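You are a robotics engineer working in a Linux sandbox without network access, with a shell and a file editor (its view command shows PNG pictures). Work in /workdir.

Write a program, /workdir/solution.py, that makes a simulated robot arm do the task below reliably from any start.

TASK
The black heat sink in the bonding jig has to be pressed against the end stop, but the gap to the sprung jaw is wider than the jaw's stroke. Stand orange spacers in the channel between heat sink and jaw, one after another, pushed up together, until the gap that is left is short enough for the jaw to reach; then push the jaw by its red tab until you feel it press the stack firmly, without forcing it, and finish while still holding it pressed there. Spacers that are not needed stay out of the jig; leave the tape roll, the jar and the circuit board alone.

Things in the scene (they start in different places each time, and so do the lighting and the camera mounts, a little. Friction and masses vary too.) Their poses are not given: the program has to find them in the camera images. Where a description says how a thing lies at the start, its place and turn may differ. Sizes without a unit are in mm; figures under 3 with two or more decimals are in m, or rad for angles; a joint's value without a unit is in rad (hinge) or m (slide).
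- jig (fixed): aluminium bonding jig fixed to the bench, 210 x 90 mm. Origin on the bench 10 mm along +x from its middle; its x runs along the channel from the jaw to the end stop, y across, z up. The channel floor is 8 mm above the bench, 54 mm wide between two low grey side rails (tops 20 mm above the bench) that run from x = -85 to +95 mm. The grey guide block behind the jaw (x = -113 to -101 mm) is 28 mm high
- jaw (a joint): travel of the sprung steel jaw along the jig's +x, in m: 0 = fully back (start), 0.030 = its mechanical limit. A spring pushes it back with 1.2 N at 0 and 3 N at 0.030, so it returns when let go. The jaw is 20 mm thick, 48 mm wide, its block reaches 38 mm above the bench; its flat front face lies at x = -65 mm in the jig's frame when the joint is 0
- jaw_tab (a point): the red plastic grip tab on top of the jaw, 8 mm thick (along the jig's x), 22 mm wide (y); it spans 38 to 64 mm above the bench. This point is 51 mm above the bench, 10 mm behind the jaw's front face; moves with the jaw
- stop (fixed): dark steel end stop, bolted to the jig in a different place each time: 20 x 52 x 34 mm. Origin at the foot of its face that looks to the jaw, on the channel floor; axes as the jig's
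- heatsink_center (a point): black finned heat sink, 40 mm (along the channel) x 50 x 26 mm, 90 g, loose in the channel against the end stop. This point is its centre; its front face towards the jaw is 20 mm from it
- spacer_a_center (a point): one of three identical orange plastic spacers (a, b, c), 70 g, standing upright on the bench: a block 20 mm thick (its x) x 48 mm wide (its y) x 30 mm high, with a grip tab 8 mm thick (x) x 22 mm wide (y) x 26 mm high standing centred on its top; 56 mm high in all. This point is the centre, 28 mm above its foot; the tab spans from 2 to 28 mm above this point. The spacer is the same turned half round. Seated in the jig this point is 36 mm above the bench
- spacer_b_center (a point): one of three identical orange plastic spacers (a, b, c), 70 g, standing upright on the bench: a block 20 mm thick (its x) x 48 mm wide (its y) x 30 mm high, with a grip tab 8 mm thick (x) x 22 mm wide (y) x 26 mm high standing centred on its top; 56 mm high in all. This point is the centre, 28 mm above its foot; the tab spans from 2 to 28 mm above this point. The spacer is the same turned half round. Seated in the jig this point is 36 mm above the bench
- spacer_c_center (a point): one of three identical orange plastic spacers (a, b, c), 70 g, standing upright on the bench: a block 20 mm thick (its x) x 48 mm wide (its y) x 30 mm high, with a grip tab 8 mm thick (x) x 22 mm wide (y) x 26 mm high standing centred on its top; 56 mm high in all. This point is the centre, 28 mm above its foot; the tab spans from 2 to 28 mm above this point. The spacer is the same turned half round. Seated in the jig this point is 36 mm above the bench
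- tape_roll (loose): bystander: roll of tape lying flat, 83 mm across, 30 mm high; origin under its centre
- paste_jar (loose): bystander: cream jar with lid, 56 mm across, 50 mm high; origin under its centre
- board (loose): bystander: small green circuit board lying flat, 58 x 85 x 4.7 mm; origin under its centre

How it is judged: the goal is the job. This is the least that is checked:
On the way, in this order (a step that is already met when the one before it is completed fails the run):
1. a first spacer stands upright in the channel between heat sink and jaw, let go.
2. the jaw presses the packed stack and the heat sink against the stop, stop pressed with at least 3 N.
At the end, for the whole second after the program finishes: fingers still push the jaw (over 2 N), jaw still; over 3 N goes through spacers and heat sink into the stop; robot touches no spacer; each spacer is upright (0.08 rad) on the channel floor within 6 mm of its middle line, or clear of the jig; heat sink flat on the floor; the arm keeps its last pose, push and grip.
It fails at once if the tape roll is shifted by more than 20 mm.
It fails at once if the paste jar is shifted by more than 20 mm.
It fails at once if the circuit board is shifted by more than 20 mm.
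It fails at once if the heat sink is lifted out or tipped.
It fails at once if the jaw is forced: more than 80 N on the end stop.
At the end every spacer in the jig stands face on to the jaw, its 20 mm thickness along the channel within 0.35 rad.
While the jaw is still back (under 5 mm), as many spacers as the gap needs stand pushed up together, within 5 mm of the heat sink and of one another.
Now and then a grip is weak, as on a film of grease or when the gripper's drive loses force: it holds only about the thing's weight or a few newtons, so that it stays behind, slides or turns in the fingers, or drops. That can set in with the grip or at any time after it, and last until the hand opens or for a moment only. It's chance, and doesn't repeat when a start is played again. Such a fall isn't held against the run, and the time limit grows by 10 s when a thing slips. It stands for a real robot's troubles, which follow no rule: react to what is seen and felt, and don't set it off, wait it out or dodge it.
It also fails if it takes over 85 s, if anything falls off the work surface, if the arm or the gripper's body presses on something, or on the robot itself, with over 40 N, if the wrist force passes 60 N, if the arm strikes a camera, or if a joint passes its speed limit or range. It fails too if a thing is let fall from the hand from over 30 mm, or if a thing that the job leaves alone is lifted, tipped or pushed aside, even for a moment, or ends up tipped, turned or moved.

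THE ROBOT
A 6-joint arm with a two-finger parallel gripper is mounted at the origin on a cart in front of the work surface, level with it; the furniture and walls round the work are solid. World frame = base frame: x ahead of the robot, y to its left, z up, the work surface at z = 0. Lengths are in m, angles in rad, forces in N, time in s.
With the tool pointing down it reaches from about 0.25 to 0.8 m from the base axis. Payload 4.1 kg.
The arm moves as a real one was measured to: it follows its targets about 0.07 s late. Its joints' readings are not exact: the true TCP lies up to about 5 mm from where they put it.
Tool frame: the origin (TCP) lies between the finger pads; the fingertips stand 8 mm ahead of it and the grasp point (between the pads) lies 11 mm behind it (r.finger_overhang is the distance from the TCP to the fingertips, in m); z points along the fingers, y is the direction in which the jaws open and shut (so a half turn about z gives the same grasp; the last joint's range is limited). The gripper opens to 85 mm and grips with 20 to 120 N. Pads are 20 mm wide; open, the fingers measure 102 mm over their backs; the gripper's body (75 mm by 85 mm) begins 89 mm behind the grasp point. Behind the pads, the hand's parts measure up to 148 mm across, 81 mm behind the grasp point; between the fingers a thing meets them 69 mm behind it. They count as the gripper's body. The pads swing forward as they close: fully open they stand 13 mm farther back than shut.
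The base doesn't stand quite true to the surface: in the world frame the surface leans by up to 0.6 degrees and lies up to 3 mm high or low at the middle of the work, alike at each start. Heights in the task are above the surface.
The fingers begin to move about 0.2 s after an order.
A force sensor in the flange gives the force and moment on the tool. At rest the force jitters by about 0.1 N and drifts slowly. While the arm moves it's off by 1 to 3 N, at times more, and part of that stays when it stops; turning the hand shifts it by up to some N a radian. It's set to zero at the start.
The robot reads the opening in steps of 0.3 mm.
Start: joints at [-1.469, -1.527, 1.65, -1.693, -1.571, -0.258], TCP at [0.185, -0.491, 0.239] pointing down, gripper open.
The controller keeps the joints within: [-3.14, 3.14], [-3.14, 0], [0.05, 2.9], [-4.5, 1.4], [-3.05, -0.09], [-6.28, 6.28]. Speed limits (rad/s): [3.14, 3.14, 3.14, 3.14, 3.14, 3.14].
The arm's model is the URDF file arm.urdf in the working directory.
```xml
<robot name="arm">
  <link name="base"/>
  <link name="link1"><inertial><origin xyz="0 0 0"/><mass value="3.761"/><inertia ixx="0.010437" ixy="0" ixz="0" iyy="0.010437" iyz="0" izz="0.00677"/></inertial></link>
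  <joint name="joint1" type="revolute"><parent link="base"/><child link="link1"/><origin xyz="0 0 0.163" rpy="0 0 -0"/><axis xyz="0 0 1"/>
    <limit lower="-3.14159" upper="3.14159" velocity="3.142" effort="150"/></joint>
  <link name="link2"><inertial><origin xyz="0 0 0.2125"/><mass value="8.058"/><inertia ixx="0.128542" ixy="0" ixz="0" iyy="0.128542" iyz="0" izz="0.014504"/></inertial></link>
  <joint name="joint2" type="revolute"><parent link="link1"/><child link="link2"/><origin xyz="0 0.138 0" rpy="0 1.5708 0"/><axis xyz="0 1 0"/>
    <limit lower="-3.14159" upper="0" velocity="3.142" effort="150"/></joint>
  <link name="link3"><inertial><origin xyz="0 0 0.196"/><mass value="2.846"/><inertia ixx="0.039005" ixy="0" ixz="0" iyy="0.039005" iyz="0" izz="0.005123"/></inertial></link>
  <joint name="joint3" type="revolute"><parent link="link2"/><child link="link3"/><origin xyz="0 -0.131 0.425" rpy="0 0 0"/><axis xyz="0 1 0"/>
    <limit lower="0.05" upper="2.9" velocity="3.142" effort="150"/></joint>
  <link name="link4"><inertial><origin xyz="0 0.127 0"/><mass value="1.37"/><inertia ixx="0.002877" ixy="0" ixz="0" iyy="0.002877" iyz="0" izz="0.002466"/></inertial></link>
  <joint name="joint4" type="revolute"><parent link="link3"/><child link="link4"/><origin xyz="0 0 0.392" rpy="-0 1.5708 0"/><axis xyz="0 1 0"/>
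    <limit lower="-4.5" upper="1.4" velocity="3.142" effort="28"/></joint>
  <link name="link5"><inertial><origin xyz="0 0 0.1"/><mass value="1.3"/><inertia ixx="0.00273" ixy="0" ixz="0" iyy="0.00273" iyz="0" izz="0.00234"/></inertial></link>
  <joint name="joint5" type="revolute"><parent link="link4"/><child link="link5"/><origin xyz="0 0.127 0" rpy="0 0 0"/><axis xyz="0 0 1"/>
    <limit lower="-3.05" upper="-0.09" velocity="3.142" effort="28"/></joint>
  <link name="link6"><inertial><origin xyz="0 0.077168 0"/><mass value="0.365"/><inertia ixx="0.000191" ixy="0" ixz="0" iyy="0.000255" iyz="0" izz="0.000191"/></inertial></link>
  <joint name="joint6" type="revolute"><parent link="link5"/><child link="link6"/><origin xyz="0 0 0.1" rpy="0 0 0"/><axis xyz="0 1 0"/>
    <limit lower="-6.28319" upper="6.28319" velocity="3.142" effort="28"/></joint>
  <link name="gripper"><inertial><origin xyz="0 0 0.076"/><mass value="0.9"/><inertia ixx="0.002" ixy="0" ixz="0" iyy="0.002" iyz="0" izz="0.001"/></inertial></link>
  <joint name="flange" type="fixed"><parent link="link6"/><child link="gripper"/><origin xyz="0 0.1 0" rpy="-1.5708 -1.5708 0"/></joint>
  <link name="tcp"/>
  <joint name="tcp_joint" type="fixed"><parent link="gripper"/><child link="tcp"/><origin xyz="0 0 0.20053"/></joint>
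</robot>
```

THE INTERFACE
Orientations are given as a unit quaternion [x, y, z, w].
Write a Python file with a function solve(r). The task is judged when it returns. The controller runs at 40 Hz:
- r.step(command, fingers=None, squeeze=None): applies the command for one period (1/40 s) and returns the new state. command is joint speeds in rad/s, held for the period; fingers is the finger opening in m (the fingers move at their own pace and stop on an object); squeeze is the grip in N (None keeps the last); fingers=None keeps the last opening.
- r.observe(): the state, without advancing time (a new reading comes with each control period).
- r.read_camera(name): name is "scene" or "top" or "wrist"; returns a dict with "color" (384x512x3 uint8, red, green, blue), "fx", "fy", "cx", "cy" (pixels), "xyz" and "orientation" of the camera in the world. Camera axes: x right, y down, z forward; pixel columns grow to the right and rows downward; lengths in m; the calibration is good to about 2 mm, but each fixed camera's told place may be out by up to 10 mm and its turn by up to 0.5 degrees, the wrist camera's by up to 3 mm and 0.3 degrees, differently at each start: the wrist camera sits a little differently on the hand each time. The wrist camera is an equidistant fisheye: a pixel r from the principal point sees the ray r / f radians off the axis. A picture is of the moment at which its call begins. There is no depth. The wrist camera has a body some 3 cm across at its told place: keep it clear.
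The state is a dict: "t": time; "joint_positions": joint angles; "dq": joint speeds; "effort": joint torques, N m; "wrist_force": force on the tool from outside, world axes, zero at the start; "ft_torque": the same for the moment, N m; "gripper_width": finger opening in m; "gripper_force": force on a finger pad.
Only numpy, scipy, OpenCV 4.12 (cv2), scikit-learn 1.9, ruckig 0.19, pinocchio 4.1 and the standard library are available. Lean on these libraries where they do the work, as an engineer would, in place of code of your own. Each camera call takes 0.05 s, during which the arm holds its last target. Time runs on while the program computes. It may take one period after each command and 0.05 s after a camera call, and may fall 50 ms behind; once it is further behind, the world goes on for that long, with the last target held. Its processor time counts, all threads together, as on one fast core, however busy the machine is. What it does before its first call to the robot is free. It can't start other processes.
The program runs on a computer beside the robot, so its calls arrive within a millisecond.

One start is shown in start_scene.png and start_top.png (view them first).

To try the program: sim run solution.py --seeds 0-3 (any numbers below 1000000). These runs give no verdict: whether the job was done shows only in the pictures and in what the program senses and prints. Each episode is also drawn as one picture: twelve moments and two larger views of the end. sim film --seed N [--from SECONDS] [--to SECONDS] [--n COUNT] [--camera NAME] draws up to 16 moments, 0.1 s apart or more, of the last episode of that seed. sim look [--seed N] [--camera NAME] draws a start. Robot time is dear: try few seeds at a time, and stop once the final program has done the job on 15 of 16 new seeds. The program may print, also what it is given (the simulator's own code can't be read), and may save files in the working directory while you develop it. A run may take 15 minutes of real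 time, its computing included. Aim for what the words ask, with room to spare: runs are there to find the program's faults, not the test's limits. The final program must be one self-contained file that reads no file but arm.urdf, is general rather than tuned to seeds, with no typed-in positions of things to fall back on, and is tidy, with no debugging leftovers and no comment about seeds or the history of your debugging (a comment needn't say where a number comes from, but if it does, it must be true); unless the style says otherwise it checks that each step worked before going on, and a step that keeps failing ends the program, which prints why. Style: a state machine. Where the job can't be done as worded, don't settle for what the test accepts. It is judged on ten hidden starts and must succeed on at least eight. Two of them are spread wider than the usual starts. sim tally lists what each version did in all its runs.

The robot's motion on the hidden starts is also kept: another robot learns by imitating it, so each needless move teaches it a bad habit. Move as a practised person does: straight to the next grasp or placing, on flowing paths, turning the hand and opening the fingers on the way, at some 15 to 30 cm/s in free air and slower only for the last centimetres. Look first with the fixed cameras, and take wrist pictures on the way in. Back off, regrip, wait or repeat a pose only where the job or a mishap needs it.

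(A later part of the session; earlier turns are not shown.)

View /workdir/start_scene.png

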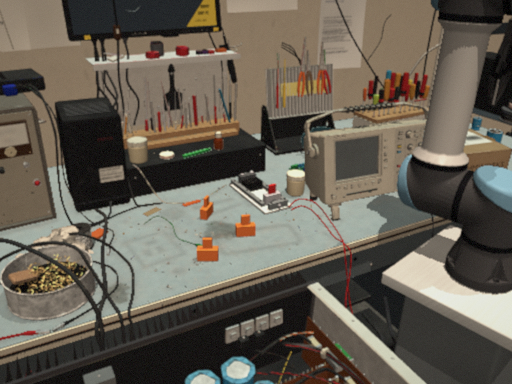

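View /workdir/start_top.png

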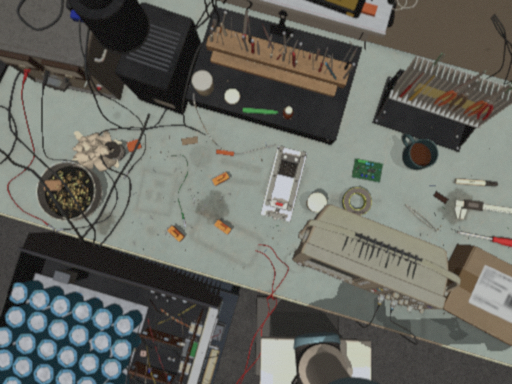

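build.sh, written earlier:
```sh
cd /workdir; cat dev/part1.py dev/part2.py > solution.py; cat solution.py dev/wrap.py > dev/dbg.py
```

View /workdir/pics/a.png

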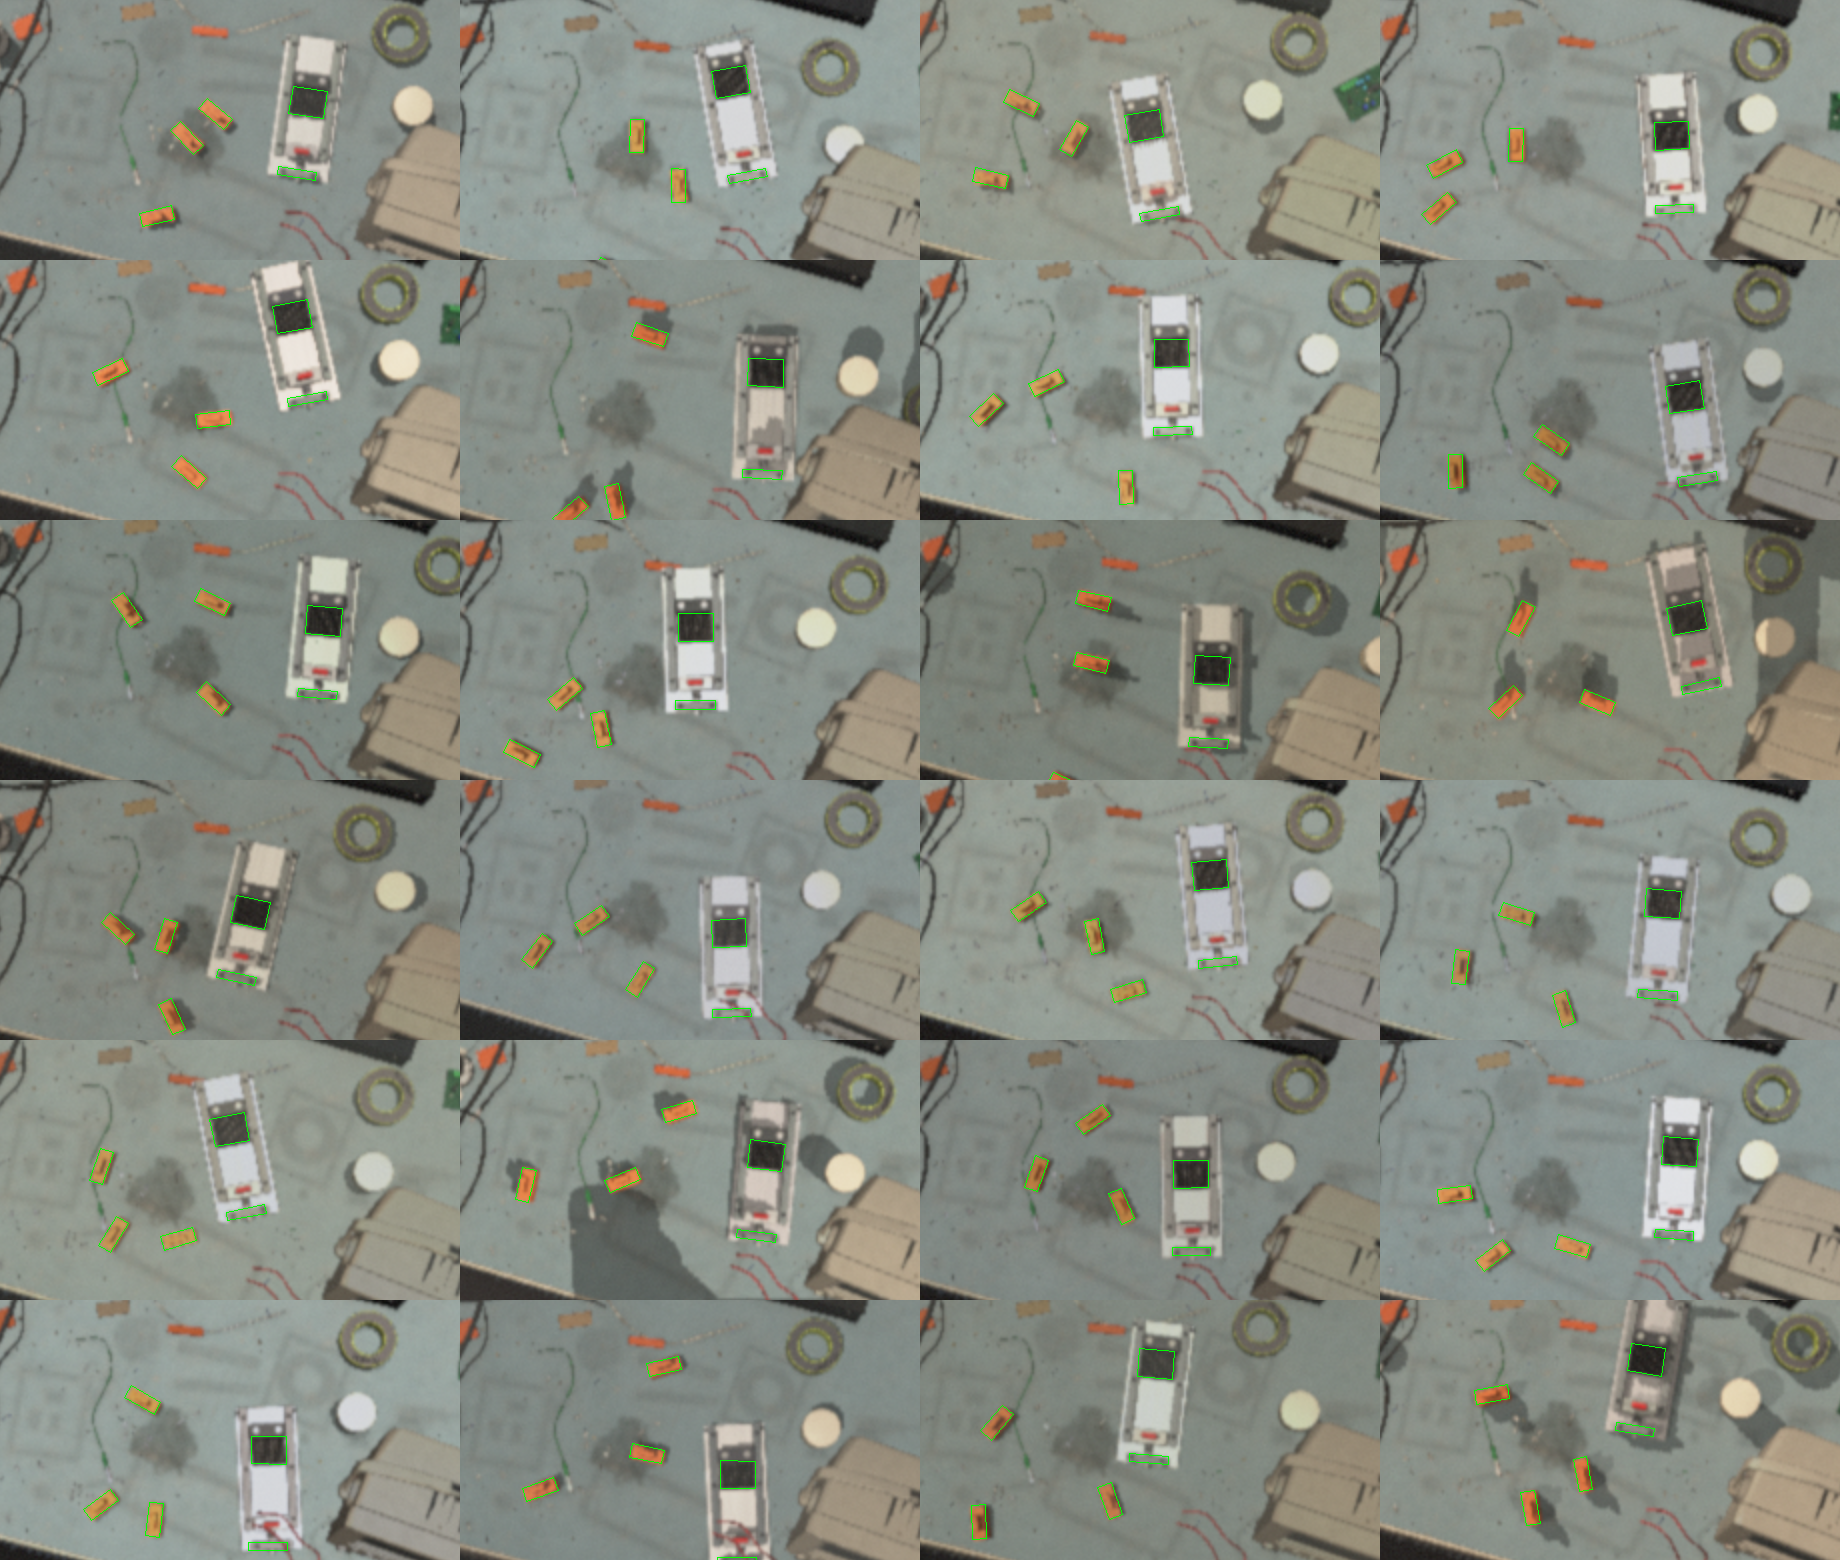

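```bash
cd /workdir; python - <<'E'
import sys;sys.path.insert(0,'dev');from ed import F
f=F('dev/part2.py')
f.between("def grasps(","def backed_off",'''def clears_oscilloscope(tool, margin):
    return is_clear(to_world(tool, hand_points(OPENING)), [OSCILLOSCOPE], margin)


def grasps(pose, heading):
    """The ways to hold a spacer's tab: square on and deep first, with the hand turned least."""
    turns = sorted((0, np.pi), key=lambda turn: -np.cos(yaw_of(pose) + turn - heading))
    for slant in np.radians([0, 22, 45, 67, 90]):
        depths = (10, 5, 0) if slant == 0 else (6, 0)
        for across, depth, turn, side in itertools.product((False, True), depths, turns, (1, -1)):
            tool = (frame(SPACER_TAB, turn + across * np.pi / 2, side * slant) * HAND_DOWN
                    * frame((0, 0, depth * MM - FINGERTIP)))
            yield Grasp(tool.inverse(), TAB_THICKNESS if across else TAB_WIDTH, slant)


''')
f.between("    def slot_tool","    def update_jig",'''    def slot_tool(self, grasp, height):
        """The tool pose that holds the spacer just short of the stack, its foot this high.

        Of the two turns, it takes the one with the wrist camera ahead or to the left.
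        """
        x = self.stack(skip=self.index)[1] - SPACER_THICKNESS / 2 - STANDOFF
        tools = [self.jig.pose * frame((x, 0, height), turn) * grasp.grip.inverse()
                 for turn in (0, np.pi)]
        return max(tools, key=lambda tool: tool.rotation[:2, 0].sum())

''')
f.s=f.s.replace("self.slot_tool(CARRY","self.slot_tool(self.grasp, CARRY").replace("self.slot_tool(FLOOR","self.slot_tool(self.grasp, FLOOR")
f.between("    def plan_grasp","    def depart",'''    def suits_slot(self, grasp):
        """Whether a spacer held like this can go straight into the jig."""
        if grasp.width == TAB_WIDTH:
            return grasp.slant == 0 and not self.crowded
        if grasp.slant > 0.4:
            return False
        tool = self.slot_tool(grasp, FLOOR)
        leans_left = grasp.slant > 0 and tool.rotation[1, 2] < 0
        return leans_left or clears_oscilloscope(tool, 5 * MM)

    def plan_grasp(self, pose):
        """The best grasp that the hand has room for, or None."""
        solids = self.obstacles + [(pose, SPACER_BOXES[0])]
        direct = filter(self.suits_slot, grasps(pose, self.heading))
        for grasp in itertools.chain(direct, grasps(pose, self.heading)):
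            if self.hand_fits(pose * grasp.grip.inverse(), grasp.width + 14 * MM, solids):
                return grasp
        return None

''')
f.between("        self.homes = list(self.spacers)","        return self.enter",'''        self.homes, self.heading = list(self.spacers), yaw_of(self.jig.pose)

        # The hand is wide along its fingers' travel. Beside the oscilloscope it must be turned
        # a quarter, and so holds the tabs by their thickness. The margin allows for the rough map.
        last_slot = self.jig.pose * frame((JAW_FACE + SPACER_THICKNESS, 0, PRESS_HEIGHT))
        self.crowded = not clears_oscilloscope(last_slot * HAND_DOWN, 22 * MM)
''')
f.rep("self.crowded, self.mishaps = False, 0","self.heading, self.crowded, self.mishaps = 0.0, False, 0")
f.rep('''                break
        return self.reach
''','''                break
        self.grasp = self.plan_grasp(self.spacers[self.index]) or self.grasp
        return self.reach
''')
f.rep("slot, heading = to_world(self.jig.pose, (face, 0, 0)), yaw_of(self.jig.pose)","slot = to_world(self.jig.pose, (face, 0, 0))")
f.rep("yaw_of(pose) - heading)))","yaw_of(pose) - self.heading)))")
f.rep("if tilt_of(pose) > 0.05 or self.grasp.slant > 0:","if tilt_of(pose) > 0.05:")
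f.rep("wanted and self.grasp.slant == 0 else","wanted and self.suits_slot(self.grasp) else")
f.between("        heading = np.clip","        self.depart(lookout)",'''        lookout = (frame((*self.last_seen[:2], self.bench + 0.15), arm.goal[3])
                   * frame((-30 * MM, 0, 0)) * HAND_DOWN)
        if len(self.spacers) < 3 or not clears_oscilloscope(lookout, 10 * MM):
            lookout = backed_off(lookout, 0.13)
''')
f.between("    def jaw_tool","    def above_jaw",'''    def jaw_tool(self, x, height):
        """The tool pose with the shut fingers' front at this x of the jig, their tips this high.

        The hand keeps the turn in which it set the spacers, and leans away from the
        oscilloscope as far as it must.
        """
        turn, depth = (np.pi / 2, FINGER_THICKNESS) if self.crowded else (0.0, PAD_WIDTH / 2)

        def tool(x, height, lean):
            tips = self.jig.pose * frame((x - depth, 0, height), roll=-lean) * frame(yaw=turn)
            return backed_off(tips * HAND_DOWN, self.robot.finger_overhang)

        for lean in (0.0, 0.15, 0.3, 0.45, 0.6):
            if clears_oscilloscope(tool(JAW_TAB_BACK - JAW_CLEARANCE, PRESS_HEIGHT, lean), 6 * MM):
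                break
        return tool(x, height, lean)

''')
f.rep("PAD_WIDTH = 20 * MM","PAD_WIDTH, FINGER_THICKNESS = 20 * MM, 8.5 * MM")
f=F('dev/wrap.py');f.rep("_VERB=False","_VERB=True")
E
sh dev/build.sh; mv data/r_* data/old
for s in 104 105 106 107 120 121 122 123; do p=$(sim look --seed $s --camera top | sed 's/picture: //'); python - $s $p <<'E'
import sys,cv2,glob,pickle,numpy as np
im=cv2.imread(sys.argv[2])[...,::-1].astype(float);fs=sorted(glob.glob('data/cap_*'))
e=[np.abs(cv2.resize(pickle.load(open(f,'rb'))['top']['color'],im.shape[1::-1])-im).mean() for f in fs];print(sys.argv[1],np.argmin(e),round(min(e),1))
E
done
```

```text
104 4 1.9
105 6 1.9
106 5 1.9
107 7 2.1
120 20 2.0
121 21 1.8
122 22 2.0
123 23 1.9
```

```bash
cd /workdir; sim run dev/dbg.py --seeds 106-107; sim run dev/dbg.py --seeds 121;sim run dev/dbg.py --seeds 123; python dev/stats.py data/r_*; python dev/plot.py data/r_*
```

```text
seed 106: ran (24.82 s)
  peaks (forces smoothed over 0.04 s; joint_speed as a share of its limit): {'wrist_N': 18.13, 'joint_speed': 0.61}
  printed:
    Done: 3 spacer(s) in a gap of 82.5 mm, jaw pushed with 16 N.
    data/r_0.4471_0.1635.pkl
    2.95 enter jig [556.9, 105.5, 1.5, -0.3] gap 82.50
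    4.40 reach spacer [643.2, 275.3, -0.2, -34.6, 0.0, 0.0] d=[-3.9, 3.2, -1.8, -3.2, 0.0, 0.0] share 1.00 n 65
    6.47 carry spacer [563.4, 109.4, 73.4, -1.6, 0.4, 2.4] d=[0.6, 0.2, -1.6, -0.5, 0.4, 2.4] share 0.97 n 34
    6.47 carry jig [556.7, 104.9, 0.9, -0.6] gap 82.51
    8.62 release jig [556.6, 105.0, 0.7, -0.5] gap 82.53
    8.62 release spacer [563.9, 105.3, 8.7, -3.1, -0.0, 0.0] d=[-0.3, 0.3, 0.0, -2.5, -0.0, 0.0] share 1.00 n 34
    9.93 reach spacer [404.7, 316.9, 1.3, -131.8, -0.2, 0.0] d=[-2.5, -2.7, -0.2, 4.4, -0.2, 0.0] share 0.86 n 69
    9.93 reach spacer [404.7, 317.0, 1.3, -131.6, -0.4, 0.0] d=[-2.5, -2.7, -0.3, 4.6, -0.4, 0.0] share 0.83 n 71
    12.28 carry spacer [539.7, 107.0, 73.6, -2.7, 0.1, 2.2] d=[0.7, -0.3, -0.3, -0.4, 0.1, 2.2] share 1.00 n 33
    12.28 carry jig [556.6, 105.1, 0.8, -0.6] gap 83.00
    14.40 release jig [556.5, 105.0, 0.8, -0.5] gap 82.53
    14.40 release spacer [543.8, 105.6, 8.8, -3.8, -0.0, 0.0] d=[-0.4, 0.4, 0.0, -3.3, -0.0, 0.0] share 1.00 n 31
    15.93 reach spacer [386.9, 381.6, -0.6, 71.3, 0.0, -0.0] d=[-0.7, 6.7, -2.1, -2.0, 0.0, -0.0] share 1.00 n 83
    18.45 carry spacer [519.6, 107.9, 73.0, -0.3, 0.2, -0.1] d=[0.5, -0.1, -1.1, -0.5, 0.2, -0.1] share 1.00 n 45
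    18.45 carry jig [555.9, 106.4, -0.3, -0.8] gap 83.00
    20.52 release jig [556.0, 106.3, -0.2, -0.7] gap 83.03
    20.52 release spacer [523.3, 106.2, 7.8, -1.2, -0.0, 0.0] d=[-0.6, -0.3, -0.0, -0.5, -0.0, 0.0] share 0.94 n 34
    20.52 reach_jaw start
    21.40 press start
seed 107: ran (18.02 s)
  peaks (forces smoothed over 0.04 s; joint_speed as a share of its limit): {'wrist_N': 18.76, 'joint_speed': 0.48}
  printed:
    Done: 2 spacer(s) in a gap of 57.2 mm, jaw pushed with 16 N.
    data/r_0.4569_0.1683.pkl
    2.88 enter jig [538.0, 132.7, 0.2, 13.4] gap 56.98
    4.33 reach spacer [488.1, 329.4, -2.7, -60.9, 0.1, 0.0] d=[-4.7, 0.3, -3.0, 2.0, 0.1, 0.0] share 1.00 n 64
    6.45 carry spacer [517.5, 134.3, 72.9, 11.1, 0.2, 3.1] d=[1.3, 0.4, -0.7, -0.6, 0.2, 3.1] share 1.00 n 33
    6.45 carry jig [538.0, 131.4, -1.4, 13.3] gap 57.46
    8.43 release jig [537.9, 131.2, -1.6, 13.4] gap 57.22
    8.43 release spacer [520.1, 128.6, 6.4, 11.5, -0.0, 0.0] d=[-0.3, -0.3, 0.0, -1.9, -0.0, 0.0] share 1.00 n 31
    9.60 reach spacer [435.6, 346.3, -2.0, -62.8, 0.1, 0.0] d=[-4.0, 1.9, -2.3, 0.0, 0.1, 0.0] share 0.97 n 66
    11.82 carry spacer [496.9, 129.3, 71.3, 11.4, 0.1, 2.5] d=[1.1, -0.3, -0.4, -0.4, 0.1, 2.5] share 1.00 n 33
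    11.82 carry jig [537.8, 131.7, -1.5, 13.4] gap 57.25
    13.93 release jig [537.8, 131.5, -1.5, 13.4] gap 57.24
    13.93 release spacer [500.3, 126.8, 6.5, 12.4, -0.0, 0.0] d=[-0.1, 0.3, 0.0, -1.0, -0.0, 0.0] share 1.00 n 30
    13.93 reach_jaw start
    14.78 press start
seed 106 drawn, picture: /workdir/pics/film_66_106.png
seed 107 drawn, picture: /workdir/pics/film_66_107.png
2 run
seed 121: ran (18.02 s)
  peaks (forces smoothed over 0.04 s; joint_speed as a share of its limit): {'wrist_N': 19.75, 'joint_speed': 0.43}
  printed:
    Done: 2 spacer(s) in a gap of 62.4 mm, jaw pushed with 16 N.
    data/r_0.4429_0.2031.pkl
    2.80 enter jig [477.9, 149.0, 0.5, 5.7] gap 62.46
    4.25 reach spacer [526.5, 280.5, 0.5, -21.8, -0.1, 0.0] d=[-2.3, -0.7, 0.1, -0.9, -0.1, 0.0] share 1.00 n 62
    6.17 carry spacer [466.4, 151.5, 73.9, 4.8, 0.0, 2.0] d=[2.7, -0.2, 0.0, -0.0, 0.0, 2.1] share 1.00 n 33
    6.17 carry jig [477.4, 148.9, 0.4, 5.7] gap 62.42
    8.32 release jig [477.4, 149.2, 1.1, 5.6] gap -1.00
    8.32 release spacer [464.8, 148.5, 9.1, 3.3, -0.0, 0.0] d=[-0.7, 0.0, 0.0, -2.4, -0.0, 0.0] share 1.00 n 30
    9.47 reach spacer [655.3, 257.0, 0.4, 31.2, -0.1, 0.0] d=[-1.1, 2.6, -0.1, 10.3, -0.1, 0.0] share 1.00 n 61
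    11.78 carry spacer [447.4, 149.6, 74.6, 6.0, -0.0, 2.2] d=[2.9, 0.6, 0.1, -0.1, 0.0, 2.2] share 1.00 n 25
    11.78 carry jig [477.2, 148.8, 0.7, 5.1] gap 62.39
    13.90 release jig [477.4, 149.2, 1.3, 5.5] gap 62.37
    13.90 release spacer [444.9, 146.9, 9.3, 3.7, -0.0, 0.0] d=[-0.9, -0.6, 0.0, -1.8, -0.0, 0.0] share 1.00 n 30
    13.90 reach_jaw start
    14.78 press start
seed 121 drawn, picture: /workdir/pics/film_67_121.png
1 run
seed 123: ran (13.2 s)
  peaks (forces smoothed over 0.04 s; joint_speed as a share of its limit): {'wrist_N': 18.17, 'joint_speed': 0.24}
  printed:
    Done: 1 spacer(s) in a gap of 40.1 mm, jaw pushed with 16 N.
    data/r_0.4631_0.1953.pkl
    3.38 enter jig [647.3, 180.4, 0.8, -14.5] gap 40.09
    4.78 reach spacer [585.0, 403.6, 0.2, 25.0, 0.0, -0.1] d=[-2.0, 1.1, -0.6, 4.1, 0.0, -0.1] share 1.00 n 78
    6.97 carry spacer [608.7, 188.5, 72.7, -13.8, -0.3, -0.0] d=[-0.3, -0.5, -1.4, 0.2, -0.3, 0.0] share 0.98 n 53
    6.97 carry jig [646.0, 177.9, 0.2, -14.3] gap 40.11
    9.12 release jig [645.6, 177.7, 0.6, -14.1] gap 40.13
    9.12 release spacer [611.7, 183.2, 8.6, -14.1, 0.0, -0.0] d=[-0.0, 0.6, -0.0, -0.1, 0.0, -0.0] share 1.00 n 32
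    9.12 reach_jaw start
    9.85 press start
seed 123 drawn, picture: /workdir/pics/film_68_123.png
1 run
0.4429_0.2031 [dx 4.4 dz -3.1 lift 8.8 F 9,22 g33] [dx 4.8 dz -2.6 lift 8.9 F 6,18 g33] travel 24.0 pred 22.4 endgrip 7.9
0.4471_0.1635 [dx 3.9 dz -3.6 lift 9.3 F 5,16 g33] [dx 4.2 dz -3.2 lift 9.2 F 7,12 g33] [dx 4.5 dz -2.6 lift 9.4 F 6,14 g32] travel 23.7 pred 22.5 endgrip 7.6
0.4569_0.1683 [dx 4.0 dz -1.7 lift 9.3 F 4,13 g33] [dx 4.0 dz -3.1 lift 9.3 F 5,16 g33] travel 18.5 pred 17.2 endgrip 7.8
0.4631_0.1953 [dx 4.5 dz -3.3 lift 9.5 F 4,12 g32] travel 21.3 pred 20.1 endgrip 7.2
data/r_0.4429_0.2031.pkl bump stat 3.5 t 16.125
data/r_0.4471_0.1635.pkl bump stat 3.6 t 22.925
data/r_0.4569_0.1683.pkl bump stat 3.1 t 16.125
data/r_0.4631_0.1953.pkl bump stat 3.0 t 11.3
```

View /workdir/pics/film_66_106.png

```bash
cd /workdir; awk 'length>100{print FNR": "$0}' solution.py; sed -n '/def hand_fits/,/def grasp_tool/p' solution.py; wc -l solution.py dev/part?.py
```

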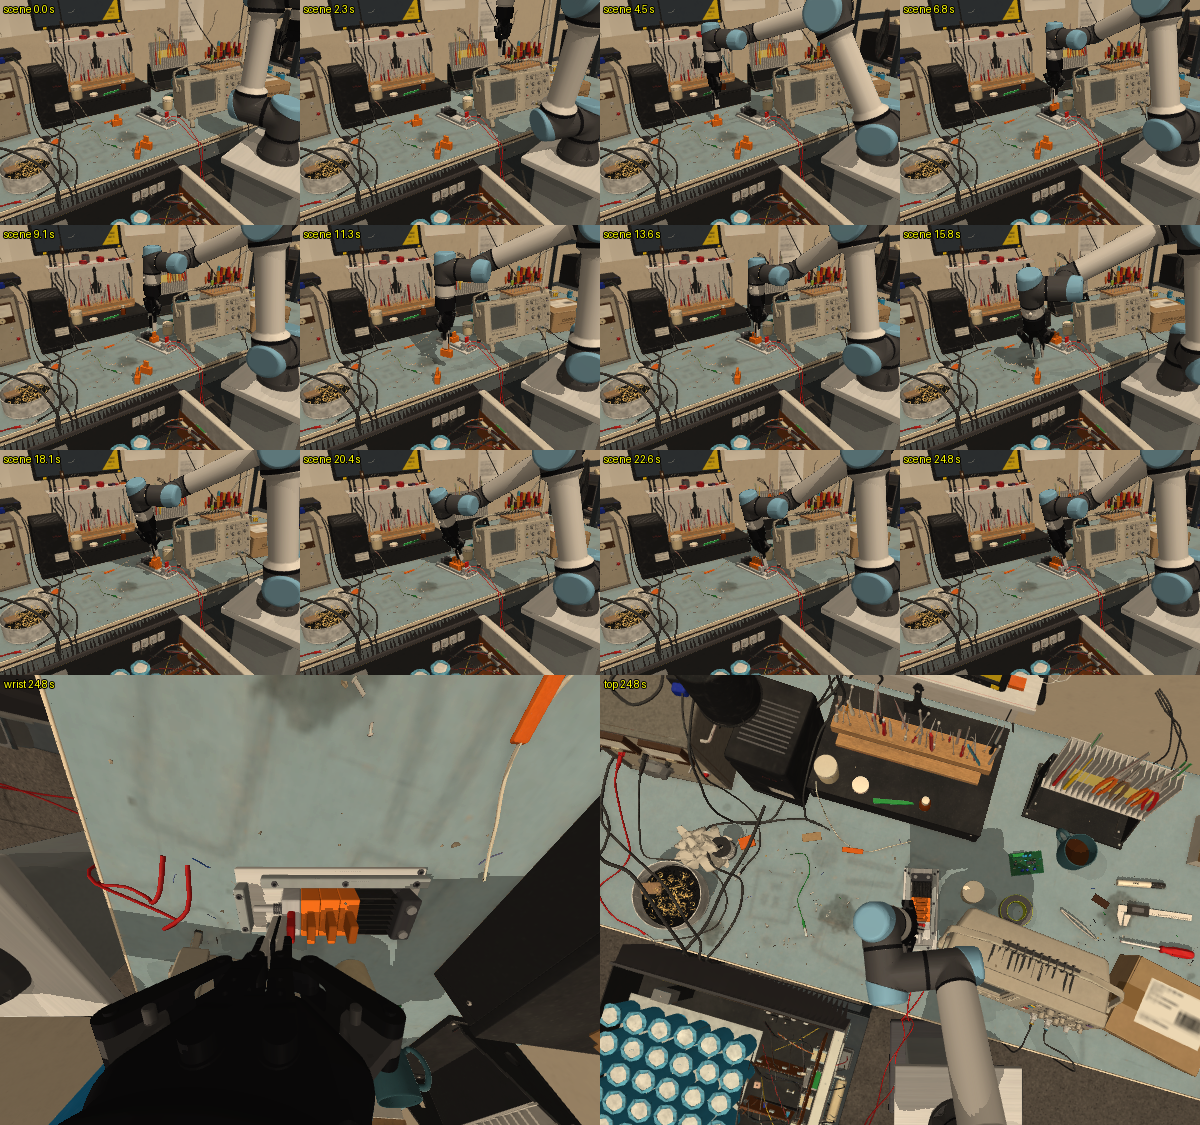

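```text
303:     pairs = [(screw, spot_near(spots, points, cell, 3, 0.02)) for screw, cell in zip(screws, guesses)]
433:     orange[orange] = view.sees(points[orange]) & np.isinf(first_hit(view.eye, points[orange], swollen))
436:     rests = ((0, 0, 20 * MM), (np.pi / 2, 0, 12 * MM), (0, np.pi / 2, 24 * MM))  # pitch, roll, height
496:         self.length = max(np.linalg.norm(change[:3]), np.linalg.norm(change[3:]) * TURN_RADIUS, 1e-6)
499:         limits.max_velocity, limits.max_acceleration, limits.max_jerk = [speed], [ACCELERATION], [JERK]
663:     """Points on the fingers, their links, the gripper's body and the camera, in the tool's frame."""
907:         """Pick the next spacer: one astray on the jig first, else the handiest. Or go on to press."""
926:         self.last_seen = np.mean([pose.translation for pose in [self.jig.pose, *self.homes]], axis=0)
964:         """Come in along the fingers on a spacer that leans or lies, feeling for what is under it."""
1007:             fit = self.refit([view], fit.pose, in_own_axes(HELD * [2, 1, 6, 1, 6, 10], self.grasp.grip))
1107:         for rest, turn, place in itertools.product(rests, (0, 0.8, -0.8, 1.6, -1.6, 2.4, -2.4), places):
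    def hand_fits(self, tool, opening, solids):
        """Whether the hand can be at this pose and just above it, clear of bench and solids."""
        if tilt_of(tool * HAND_DOWN) > STEEPEST_HAND or np.cos(yaw_of(tool) - LEAST_YAW) > 0.95:
            return False
        points = to_world(tool, hand_points(opening))
        return (points[:, 2].min() > self.bench + 2 * MM and is_clear(points, solids, 1 * MM)
                and self.arm.can_reach(frame(CARRY_HEIGHT * UP) * backed_off(tool, APPROACH)))

    def suits_slot(self, grasp):
        """Whether a spacer held like this can go straight into the jig."""
        if grasp.width == TAB_WIDTH:
            return grasp.slant == 0 and not self.crowded
        if grasp.slant > 0.4:
            return False
        tool = self.slot_tool(grasp, FLOOR)
        leans_left = grasp.slant > 0 and tool.rotation[1, 2] < 0
        return leans_left or clears_oscilloscope(tool, 5 * MM)

    def plan_grasp(self, pose):
        """The best grasp that the hand has room for, or None."""
        solids = self.obstacles + [(pose, SPACER_BOXES[0])]
        direct = filter(self.suits_slot, grasps(pose, self.heading))
        for grasp in itertools.chain(direct, grasps(pose, self.heading)):
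            if self.hand_fits(pose * grasp.grip.inverse(), grasp.width + 14 * MM, solids):
                return grasp
        return None

    def depart(self, tool):
        """Rise to the tool pose's height and, once clear, set off towards it."""
        arm, height = self.arm, tool.translation[2]
        if arm.goal[2] < height:
            arm.move(tool, FREE_SPEED, HEIGHT)
            arm.run(lambda: arm.target[2] > height - 38 * MM)
        arm.move(tool, FREE_SPEED, LEVEL)

    def fly(self, tool, lead=0.2):
        """Go over to the tool pose, and return when this much time is left to go."""
        arm = self.arm
        self.depart(tool)
        if arm.goal[2] > tool.translation[2]:
            arm.finish(lead + 0.5)
            arm.move(tool, FREE_SPEED, HEIGHT)
        arm.finish(lead)

    # The states.

    def survey(self):
        """Map the bench with the top camera."""
        view = View(self.robot.read_camera("top"))
        self.jig, self.spacers = survey_jig(view), survey_spacers(view)
        if self.jig is None or not self.spacers:
            raise Mishap("the top camera shows no jig or no spacers")
        self.homes, self.heading = list(self.spacers), yaw_of(self.jig.pose)

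        # The hand is wide along its fingers' travel. Beside the oscilloscope it must be turned
        # a quarter, and so holds the tabs by their thickness. The margin allows for the rough map.
        last_slot = self.jig.pose * frame((JAW_FACE + SPACER_THICKNESS, 0, PRESS_HEIGHT))
        self.crowded = not clears_oscilloscope(last_slot * HAND_DOWN, 22 * MM)
        return self.enter

    def enter(self):
        """Cross over to the first spacer, and measure the jig in passing."""
        arm = self.arm
        self.choose()
        above = self.above_grasp()
        arm.opening = self.grasp.width + 18 * MM
        arm.shift((CROSSING_HEIGHT - arm.goal[2]) * HEIGHT, 0.18)
        arm.finish(0.45)
        over = arm.move(above, FREE_SPEED, LEVEL)
        arm.run(lambda: np.linalg.norm(over.rest[:2]) < 0.21)
        arm.move(above, 0.17, HEIGHT)

        def short_of_jig():
            camera = to_world(arm.tool, WRIST_CAMERA)
            return (self.jig.pose.translation - camera) @ unit(over.change[:3])

        for distance in (30 * MM, -30 * MM):
            arm.run(lambda: short_of_jig() < distance or over.time_left < 0.1)
            if self.update_jig(arm.look(), 30 * MM, move_all=True):
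                break
        self.grasp = self.plan_grasp(self.spacers[self.index]) or self.grasp
        return self.reach

    def choose(self):
        """Pick the next spacer: one astray on the jig first, else the handiest. Or go on to press."""
        packed, face = self.stack()
        loose = [i for i in range(len(self.spacers)) if i not in packed]
        astray = [i for i in loose if self.on_jig(self.spacers[i])]
        if len(packed) >= self.needed and not astray:
            self.index = None
            return self.reach_jaw
        slot = to_world(self.jig.pose, (face, 0, 0))

        def effort(i):
            pose = self.spacers[i]
            return (np.linalg.norm(pose.translation - slot) + tilt_of(pose)
                    + 0.06 * abs(fold(yaw_of(pose) - self.heading)))

        for self.index in sorted(astray or loose, key=effort):
            self.grasp = self.plan_grasp(self.spacers[self.index])
            if self.grasp is not None:
                return self.reach
        self.index = None
        self.last_seen = np.mean([pose.translation for pose in [self.jig.pose, *self.homes]], axis=0)
        raise Mishap("no spacer is in sight that the fingers can get at")

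    def grasp_tool(self):
  1229 solution.py
   455 dev/part1.py
   774 dev/part2.py
  2458 total
```

```bash
cd /workdir; python - <<'E'
import sys;sys.path.insert(0,'dev');from ed import F
f=F('dev/part1.py')
f.rep("    pairs = [(screw, spot_near(spots, points, cell, 3, 0.02)) for screw, cell in zip(screws, guesses)]\n    pairs = [pair for pair in pairs if pair[1] is not None]\n","    found = [spot_near(spots, points, cell, 3, 0.02) for cell in guesses]\n    pairs = [(screw, spot) for screw, spot in zip(screws, found) if spot is not None]\n")
f.rep("    orange[orange] = view.sees(points[orange]) & np.isinf(first_hit(view.eye, points[orange], swollen))\n","    unexplained = np.isinf(first_hit(view.eye, points[orange], swollen))\n    orange[orange] = unexplained & view.sees(points[orange])\n")
f.rep("    rests = ((0, 0, 20 * MM), (np.pi / 2, 0, 12 * MM), (0, np.pi / 2, 24 * MM))  # pitch, roll, height\n","    # Standing, on a face and on an end: the pitch, the roll and the height of its middle.\n    rests = ((0, 0, 20 * MM), (np.pi / 2, 0, 12 * MM), (0, np.pi / 2, 24 * MM))\n")
f=F('dev/part2.py')
f.rep("        self.length = max(np.linalg.norm(change[:3]), np.linalg.norm(change[3:]) * TURN_RADIUS, 1e-6)\n","        distance, angle = np.linalg.norm(change.reshape(2, 3), axis=1)\n        self.length = max(distance, angle * TURN_RADIUS, 1e-6)\n")
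f.rep("        limits.max_velocity, limits.max_acceleration, limits.max_jerk = [speed], [ACCELERATION], [JERK]\n","        limits.max_velocity = [speed]\n        limits.max_acceleration, limits.max_jerk = [ACCELERATION], [JERK]\n")
f.rep("Points on the fingers, their links, the gripper's body and the camera, in the tool's frame.","Points on the fingers, their links, the body and the camera, in the tool's frame.")
f.rep("Pick the next spacer: one astray on the jig first, else the handiest. Or go on to press.","Pick the next spacer, one astray on the jig before the handiest; or go on to the jaw.")
f.rep("np.mean([pose.translation for pose in [self.jig.pose, *self.homes]], axis=0)","np.mean([p.translation for p in [self.jig.pose, *self.homes]], axis=0)")
f.rep("Come in along the fingers on a spacer that leans or lies, feeling for what is under it.","Come in along the fingers on a spacer that leans or lies, feeling for the bench.")
f.rep("Correct the chosen spacer's pose, and the hand's way to it, by a wrist picture.","Correct the chosen spacer's pose by a wrist picture.")
f.rep("            fit = self.refit([view], fit.pose, in_own_axes(HELD * [2, 1, 6, 1, 6, 10], self.grasp.grip))","            fit = self.refit([view], fit.pose, in_own_axes(SLIPPED, self.grasp.grip))")
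f.rep("        for rest, turn, place in itertools.product(rests, (0, 0.8, -0.8, 1.6, -1.6, 2.4, -2.4), places):","        turns = (0, 0.8, -0.8, 1.6, -1.6, 2.4, -2.4)\n        for rest, turn, place in itertools.product(rests, turns, places):")
f.rep('''        for self.index in sorted(astray or loose, key=effort):
            self.grasp = self.plan_grasp(self.spacers[self.index])
''','''        for index in sorted(astray or loose, key=effort):
            self.index = index
            self.grasp = self.plan_grasp(self.spacers[index])
''')
f.rep('''        for self.index, pose in enumerate(self.spacers):
            pose = self.at_rest(pose)
            fit = self.refit(views if self.index == suspect else views[:1], pose, freedom_of(pose))
            if self.index != suspect and''','''        for index, pose in enumerate(self.spacers):
            self.index, pose = index, self.at_rest(pose)
            fit = self.refit(views if index == suspect else views[:1], pose, freedom_of(pose))
            if index != suspect and''')
f.rep("SQUEEZE = 30.0","SQUEEZE = 22.0                  # light, so that a jammed spacer slips before the wrist is strained")
f.rep('''        self.jig, self.stops, self.spacers, self.homes = None, [], [], []
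        self.index, self.grasp, self.last_seen = None, None, None
        self.heading, self.crowded, self.mishaps = 0.0, False, 0
''','''        self.jig, self.stops = None, []         # the jig, and each measurement of its stop
        self.heading = 0.0                      # the jig's rough yaw, by which grasps are turned
        self.crowded = False                    # whether the jig stands beside the oscilloscope
        self.spacers, self.homes = [], []       # the spacers' poses now and at the start
        self.index, self.grasp = None, None     # the spacer being handled, and how
        self.last_seen = None                   # where to look after a mishap
        self.mishaps = 0
''')
f.rep('''    """Each state is a method that does one step, checks it and returns the next state."""
''','''    """Each state is a method that does one step, checks it and returns the next state.

    survey -> enter -> [reach -> close -> carry -> lower -> seat -> release -> choose]
    for each spacer -> reach_jaw -> press. A Mishap leads to recover and from there to
    choose; reach_fallen and set_aside deal with a spacer that has fallen or turned.
    """
''')
f.rep("    def run(self):\n        self.arm.connect","    def run(self):\n        self.arm.connect")
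f.rep("    def depart(self","    # Moves through free air.\n\n    def depart(self")
f.rep("    def hand_fits(self","    # Planning a grasp.\n\n    def hand_fits(self")
f.rep("    # The states.\n","    # The states, each with its helpers.\n")
f.rep("PACKED_GAP = 3 * MM\n","PACKED_GAP = 3 * MM             # the most that may be left in front of a spacer\n")
f.rep("JAW_CLEARANCE = 8 * MM\n","JAW_CLEARANCE = 8 * MM          # behind the jaw's tab, where the fingers come down\n")
f=F('dev/part1.py');f.rep("SEATED = ","SLIPPED = np.array([4 * MM, 4 * MM, 9 * MM, 0.005, 0.3, 0.1])           # tool axes\nSEATED = ")
f=F('dev/wrap.py');f.rep("_VERB=True","_VERB=False")
E
sh dev/build.sh; awk 'length>100{print FNR": "$0}' solution.py
cat dev/dbg.py > dev/flt.py; cat >> dev/flt.py <<'E'
_DROP={'0.4569':(1,.95),'0.4839':(0,.72),'0.4823':(1,1.0),'0.4429':(0,1.1)}
def _fault(s,f):
    n,delay=_DROP['%.4f'%s.pics[0]['xyz'][0]];t=s.job.arm.state['t']
    if s.cur=='carry' and not hasattr(s,'t0') and len(s.job.stack(skip=s.job.index)[0])==n: s.t0=t
    if hasattr(s,'t0') and delay-.2<t-s.t0<delay-.1: return s.job.grasp.width+.004
    return f
E
mv data/r_* data/old; for s in 3-4 107 121; do sim run dev/flt.py --seeds $s; done | grep -v " jig \["
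```

```text
seed 3: ran (26.53 s, 0.33 s of it while the program computed)
  peaks (forces smoothed over 0.04 s; joint_speed as a share of its limit): {'wrist_N': 18.49, 'joint_speed': 0.49}
  printed:
    6.1 s, carry: the spacer slipped out of the fingers
    Done: 3 spacer(s) in a gap of 82.5 mm, jaw pushed with 16 N.
    data/r_0.4839_0.1834.pkl
    4.30 reach spacer [479.0, 309.9, 1.6, 15.0, -0.2, -0.0] d=[0.6, 0.0, 0.2, 4.5, -0.2, -0.0] share 1.00 n 61
    6.12 recover start
    6.65 recover jig NONE
    6.65 recover spacer [531.4, 337.4, 4.0, -23.2, -0.0, -0.0] d=[1.4, -2.1, 2.6, -2.3, -0.0, -0.0] share 1.00 n 78
    6.65 recover spacer [489.3, 390.7, 1.8, -70.9, -0.2, 0.0] d=[1.2, -3.1, 0.5, 2.4, -0.2, 0.0] share 0.87 n 91
    6.65 recover spacer [477.9, 301.4, 1.5, 57.9, 0.0, -0.0] d=[-2.4, -8.2, 0.1, 42.9, 0.0, -0.0] share 0.16 n 191
    6.65 recover search [519.9, 241.4, -3.2, 13.1, -3.6, -2.7] share 0.98 n 177  1.39s
    7.51 reach spacer [519.3, 243.5, 1.4, 12.5, -0.1, -0.0] d=[0.3, 1.7, 0.1, -0.6, -0.1, -0.0] share 1.00 n 62
    9.23 carry spacer [563.7, 169.1, 74.6, 18.7, 0.0, 0.5] d=[0.8, -0.2, -0.1, -0.1, 0.0, 0.5] share 1.00 n 34
    11.38 release spacer [568.9, 166.7, 8.6, 16.7, -0.0, 0.0] d=[-0.3, -0.0, 0.0, -1.9, -0.0, 0.0] share 1.00 n 31
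    12.36 reach spacer [532.3, 338.6, 1.5, -24.1, -0.2, -0.0] d=[0.6, 1.3, 0.1, -0.9, -0.2, -0.0] share 1.00 n 64
    14.43 carry spacer [545.8, 164.6, 73.8, 17.7, 0.0, 0.9] d=[0.8, -0.3, -0.1, -0.1, 0.0, 0.9] share 1.00 n 33
    16.61 release spacer [549.2, 162.9, 8.3, 17.3, -0.0, 0.0] d=[-0.6, -0.1, 0.0, -1.4, -0.0, 0.0] share 1.00 n 31
    17.81 reach spacer [490.3, 392.5, 1.3, -72.1, -0.1, -0.0] d=[-0.5, 2.0, -0.1, -1.2, -0.1, -0.0] share 1.00 n 65
    20.08 carry spacer [526.1, 162.4, 73.7, 16.8, 0.0, 0.7] d=[0.8, -0.5, 0.0, -0.1, 0.0, 0.8] share 1.00 n 33
    22.21 release spacer [529.5, 159.5, 8.9, 17.3, -0.0, 0.0] d=[-0.5, 0.1, -0.0, -1.8, -0.0, 0.0] share 1.00 n 31
    22.21 reach_jaw start
    23.08 press start
seed 4: ran (20.12 s, 0.27 s of it while the program computed)
  peaks (forces smoothed over 0.04 s; joint_speed as a share of its limit): {'wrist_N': 20.26, 'joint_speed': 0.47}
  printed:
    11.4 s, carry: the spacer has turned in the fingers
    Done: 2 spacer(s) in a gap of 63.5 mm, jaw pushed with 16 N.
    data/r_0.4823_0.1904.pkl
    4.40 reach spacer [581.5, 303.5, -3.9, -62.7, 0.0, -0.0] d=[-0.1, 0.6, -0.2, 0.1, 0.0, -0.0] share 0.97 n 78
    6.17 carry spacer [538.6, 211.2, 69.3, -20.6, 0.8, -0.0] d=[-0.3, -0.9, -0.5, 0.1, 0.8, -0.0] share 0.98 n 53
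    8.43 release spacer [540.7, 207.5, 4.5, -19.3, 0.0, -0.0] d=[0.1, 0.2, -0.0, 0.1, 0.0, -0.0] share 1.00 n 30
    9.20 reach spacer [549.6, 368.9, -4.8, -42.6, -0.0, 0.0] d=[-2.4, 0.9, -1.1, 9.7, -0.0, 0.0] share 0.99 n 78
    11.20 carry spacer [518.2, 215.5, 69.9, -20.1, -0.0, -0.0] d=[0.0, 0.0, 0.0, 0.0, -0.0, 0.0] share 0.00 n 0
    11.20 carry spacer [518.2, 215.5, 69.9, -20.1, -0.0, -0.0] d=[0.0, 0.0, 0.0, 0.0, -0.0, 0.0] share 0.00 n 0
    11.40 recover start
    12.05 recover spacer [419.2, 326.9, -3.2, 125.7, -0.0, 0.0] d=[0.0, 0.0, 0.0, 0.0, -0.0, 0.0] share 0.00 n 0
    12.05 recover spacer [541.1, 209.1, 5.2, -19.2, -0.0, 0.0] d=[-0.1, 0.5, 0.3, 0.0, -0.0, 0.0] share 1.00 n 53
    12.05 recover spacer [514.7, 216.8, 49.9, 9.8, 0.2, 0.2] d=[-3.8, -0.5, -20.4, 29.9, 0.3, 0.2] share 0.33 n 165
    12.05 recover search [509.5, 215.2, 5.6, 10.1, 2.6, 2.2] share 0.98 n 104  1.30s
    12.89 reach spacer [510.6, 214.0, 5.1, 9.4, -0.0, -0.0] d=[0.6, -0.9, 0.3, -0.6, -0.0, -0.0] share 0.95 n 62
    13.59 carry spacer [510.7, 212.8, 4.7, 9.4, 0.2, -0.0] d=[-0.0, -1.1, -0.1, -0.0, 0.2, -0.0] share 1.00 n 33
    15.99 release spacer [521.4, 211.4, 5.5, -20.1, -0.0, -0.0] d=[0.3, 0.2, 0.0, -0.8, -0.0, -0.0] share 0.98 n 42
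    15.99 reach_jaw start
    16.74 press start
seed 3 drawn, picture: /workdir/pics/film_70_3.png
seed 4 drawn, picture: /workdir/pics/film_70_4.png
2 run
seed 107: ran (22.61 s, 0.13 s of it while the program computed)
  peaks (forces smoothed over 0.04 s; joint_speed as a share of its limit): {'wrist_N': 17.77, 'joint_speed': 0.48}
  printed:
    11.7 s, carry: the spacer slipped out of the fingers
    Done: 2 spacer(s) in a gap of 57.2 mm, jaw pushed with 16 N.
    data/r_0.4569_0.1683.pkl
    4.33 reach spacer [488.1, 329.4, -2.7, -60.9, 0.1, 0.0] d=[-4.7, 0.3, -3.0, 2.0, 0.1, 0.0] share 1.00 n 64
    6.45 carry spacer [517.5, 134.3, 72.9, 11.1, 0.2, 3.2] d=[1.3, 0.4, -0.7, -0.6, 0.2, 3.2] share 1.00 n 33
    8.43 release spacer [520.1, 128.6, 6.4, 11.4, -0.0, 0.0] d=[-0.3, -0.3, 0.0, -2.0, -0.0, 0.0] share 1.00 n 31
    9.60 reach spacer [435.6, 346.3, -1.9, -62.9, 0.1, 0.0] d=[-4.0, 1.9, -2.1, -0.1, 0.1, 0.0] share 0.97 n 66
    11.68 recover start
    12.18 recover spacer [449.7, 464.4, -2.0, -157.1, 0.0, 0.0] d=[0.0, 0.0, 0.0, 0.0, -0.0, 0.0] share 0.00 n 0
    12.18 recover spacer [522.9, 130.5, 6.0, 18.5, 0.0, 0.0] d=[2.1, 0.2, 0.0, 7.4, 0.0, 0.0] share 1.00 n 20
    12.18 recover spacer [435.6, 346.3, -2.0, -62.9, 0.0, 0.0] d=[0.0, 0.0, 0.0, 0.0, 0.0, 0.0] share 0.00 n 0
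    12.18 recover search [475.8, 196.1, 3.8, -90.7, 153.5, 226.4] share 0.96 n 198  0.72s
    13.71 reach spacer [445.1, 471.4, -1.8, -148.7, 0.1, -0.0] d=[-7.0, -4.6, 0.2, 8.4, 0.1, -0.0] share 1.00 n 59
    16.41 carry spacer [498.5, 131.1, 70.7, -299.9, -0.2, -3.4] d=[-1.2, -0.3, -0.7, -0.5, -0.2, -3.4] share 1.00 n 33
    18.51 release spacer [500.2, 126.5, 6.6, -301.8, 0.0, -0.0] d=[0.3, -0.1, 0.0, -1.0, 0.0, -0.0] share 1.00 n 30
    18.51 reach_jaw start
    19.36 press start
seed 107 drawn, picture: /workdir/pics/film_71_107.png
1 run
seed 121: ran (21.03 s, 0.26 s of it while the program computed)
  peaks (forces smoothed over 0.04 s; joint_speed as a share of its limit): {'wrist_N': 17.68, 'joint_speed': 0.43}
  printed:
    6.5 s, lower: the spacer slipped out of the fingers
    Done: 2 spacer(s) in a gap of 62.4 mm, jaw pushed with 15 N.
    data/r_0.4429_0.2031.pkl
    4.25 reach spacer [526.5, 280.5, 0.5, -21.8, -0.1, 0.0] d=[-2.3, -0.7, 0.1, -0.9, -0.1, 0.0] share 1.00 n 62
    6.17 carry spacer [466.4, 151.5, 73.8, 4.8, 0.0, 2.0] d=[2.7, -0.2, 0.0, -0.1, 0.0, 2.0] share 1.00 n 33
    6.45 recover start
    7.55 recover spacer [462.4, 149.2, 65.0, -0.3, 0.2, -0.0] d=[-1.6, -2.3, -9.4, -5.2, 0.3, 0.0] share 0.30 n 176
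    7.55 recover spacer [653.5, 257.4, 5.6, 32.1, 0.0, 0.0] d=[-2.7, 3.4, 4.5, 11.1, 0.0, 0.0] share 0.94 n 82
    7.55 recover spacer [478.9, 434.6, 1.0, 31.4, -0.0, 0.0] d=[0.0, 0.0, 0.0, 0.0, -0.0, 0.0] share 0.00 n 0
    7.55 recover search [459.6, 146.3, 9.5, 2.6, -2.0, 1.2] share 0.97 n 163  1.23s
    8.86 reach spacer [458.3, 147.0, 8.8, 2.8, 0.0, 0.0] d=[-0.9, 0.9, -0.2, 0.2, 0.0, 0.0] share 1.00 n 60
    9.53 carry spacer [460.3, 146.9, 8.0, 2.4, 0.3, 2.4] d=[2.2, -0.1, -0.9, -0.4, 0.3, 2.4] share 1.00 n 33
    11.31 release spacer [464.7, 149.2, 9.1, 3.8, -0.0, 0.0] d=[-0.5, 0.7, -0.0, -1.8, -0.0, 0.0] share 1.00 n 31
    12.46 reach spacer [655.2, 257.6, 1.1, 31.0, -0.2, -0.0] d=[1.7, -0.4, 0.0, -1.1, -0.2, -0.0] share 1.00 n 59
    14.76 carry spacer [447.5, 148.8, 74.6, 6.0, -0.0, 1.5] d=[2.9, -0.2, 0.1, -0.0, 0.0, 1.5] share 1.00 n 24
    16.91 release spacer [444.8, 147.1, 9.5, 3.4, -0.0, 0.0] d=[-1.1, -0.4, 0.0, -2.1, -0.0, 0.0] share 1.00 n 30
    16.91 reach_jaw start
    17.78 press start
seed 121 drawn, picture: /workdir/pics/film_72_121.png
1 run
```

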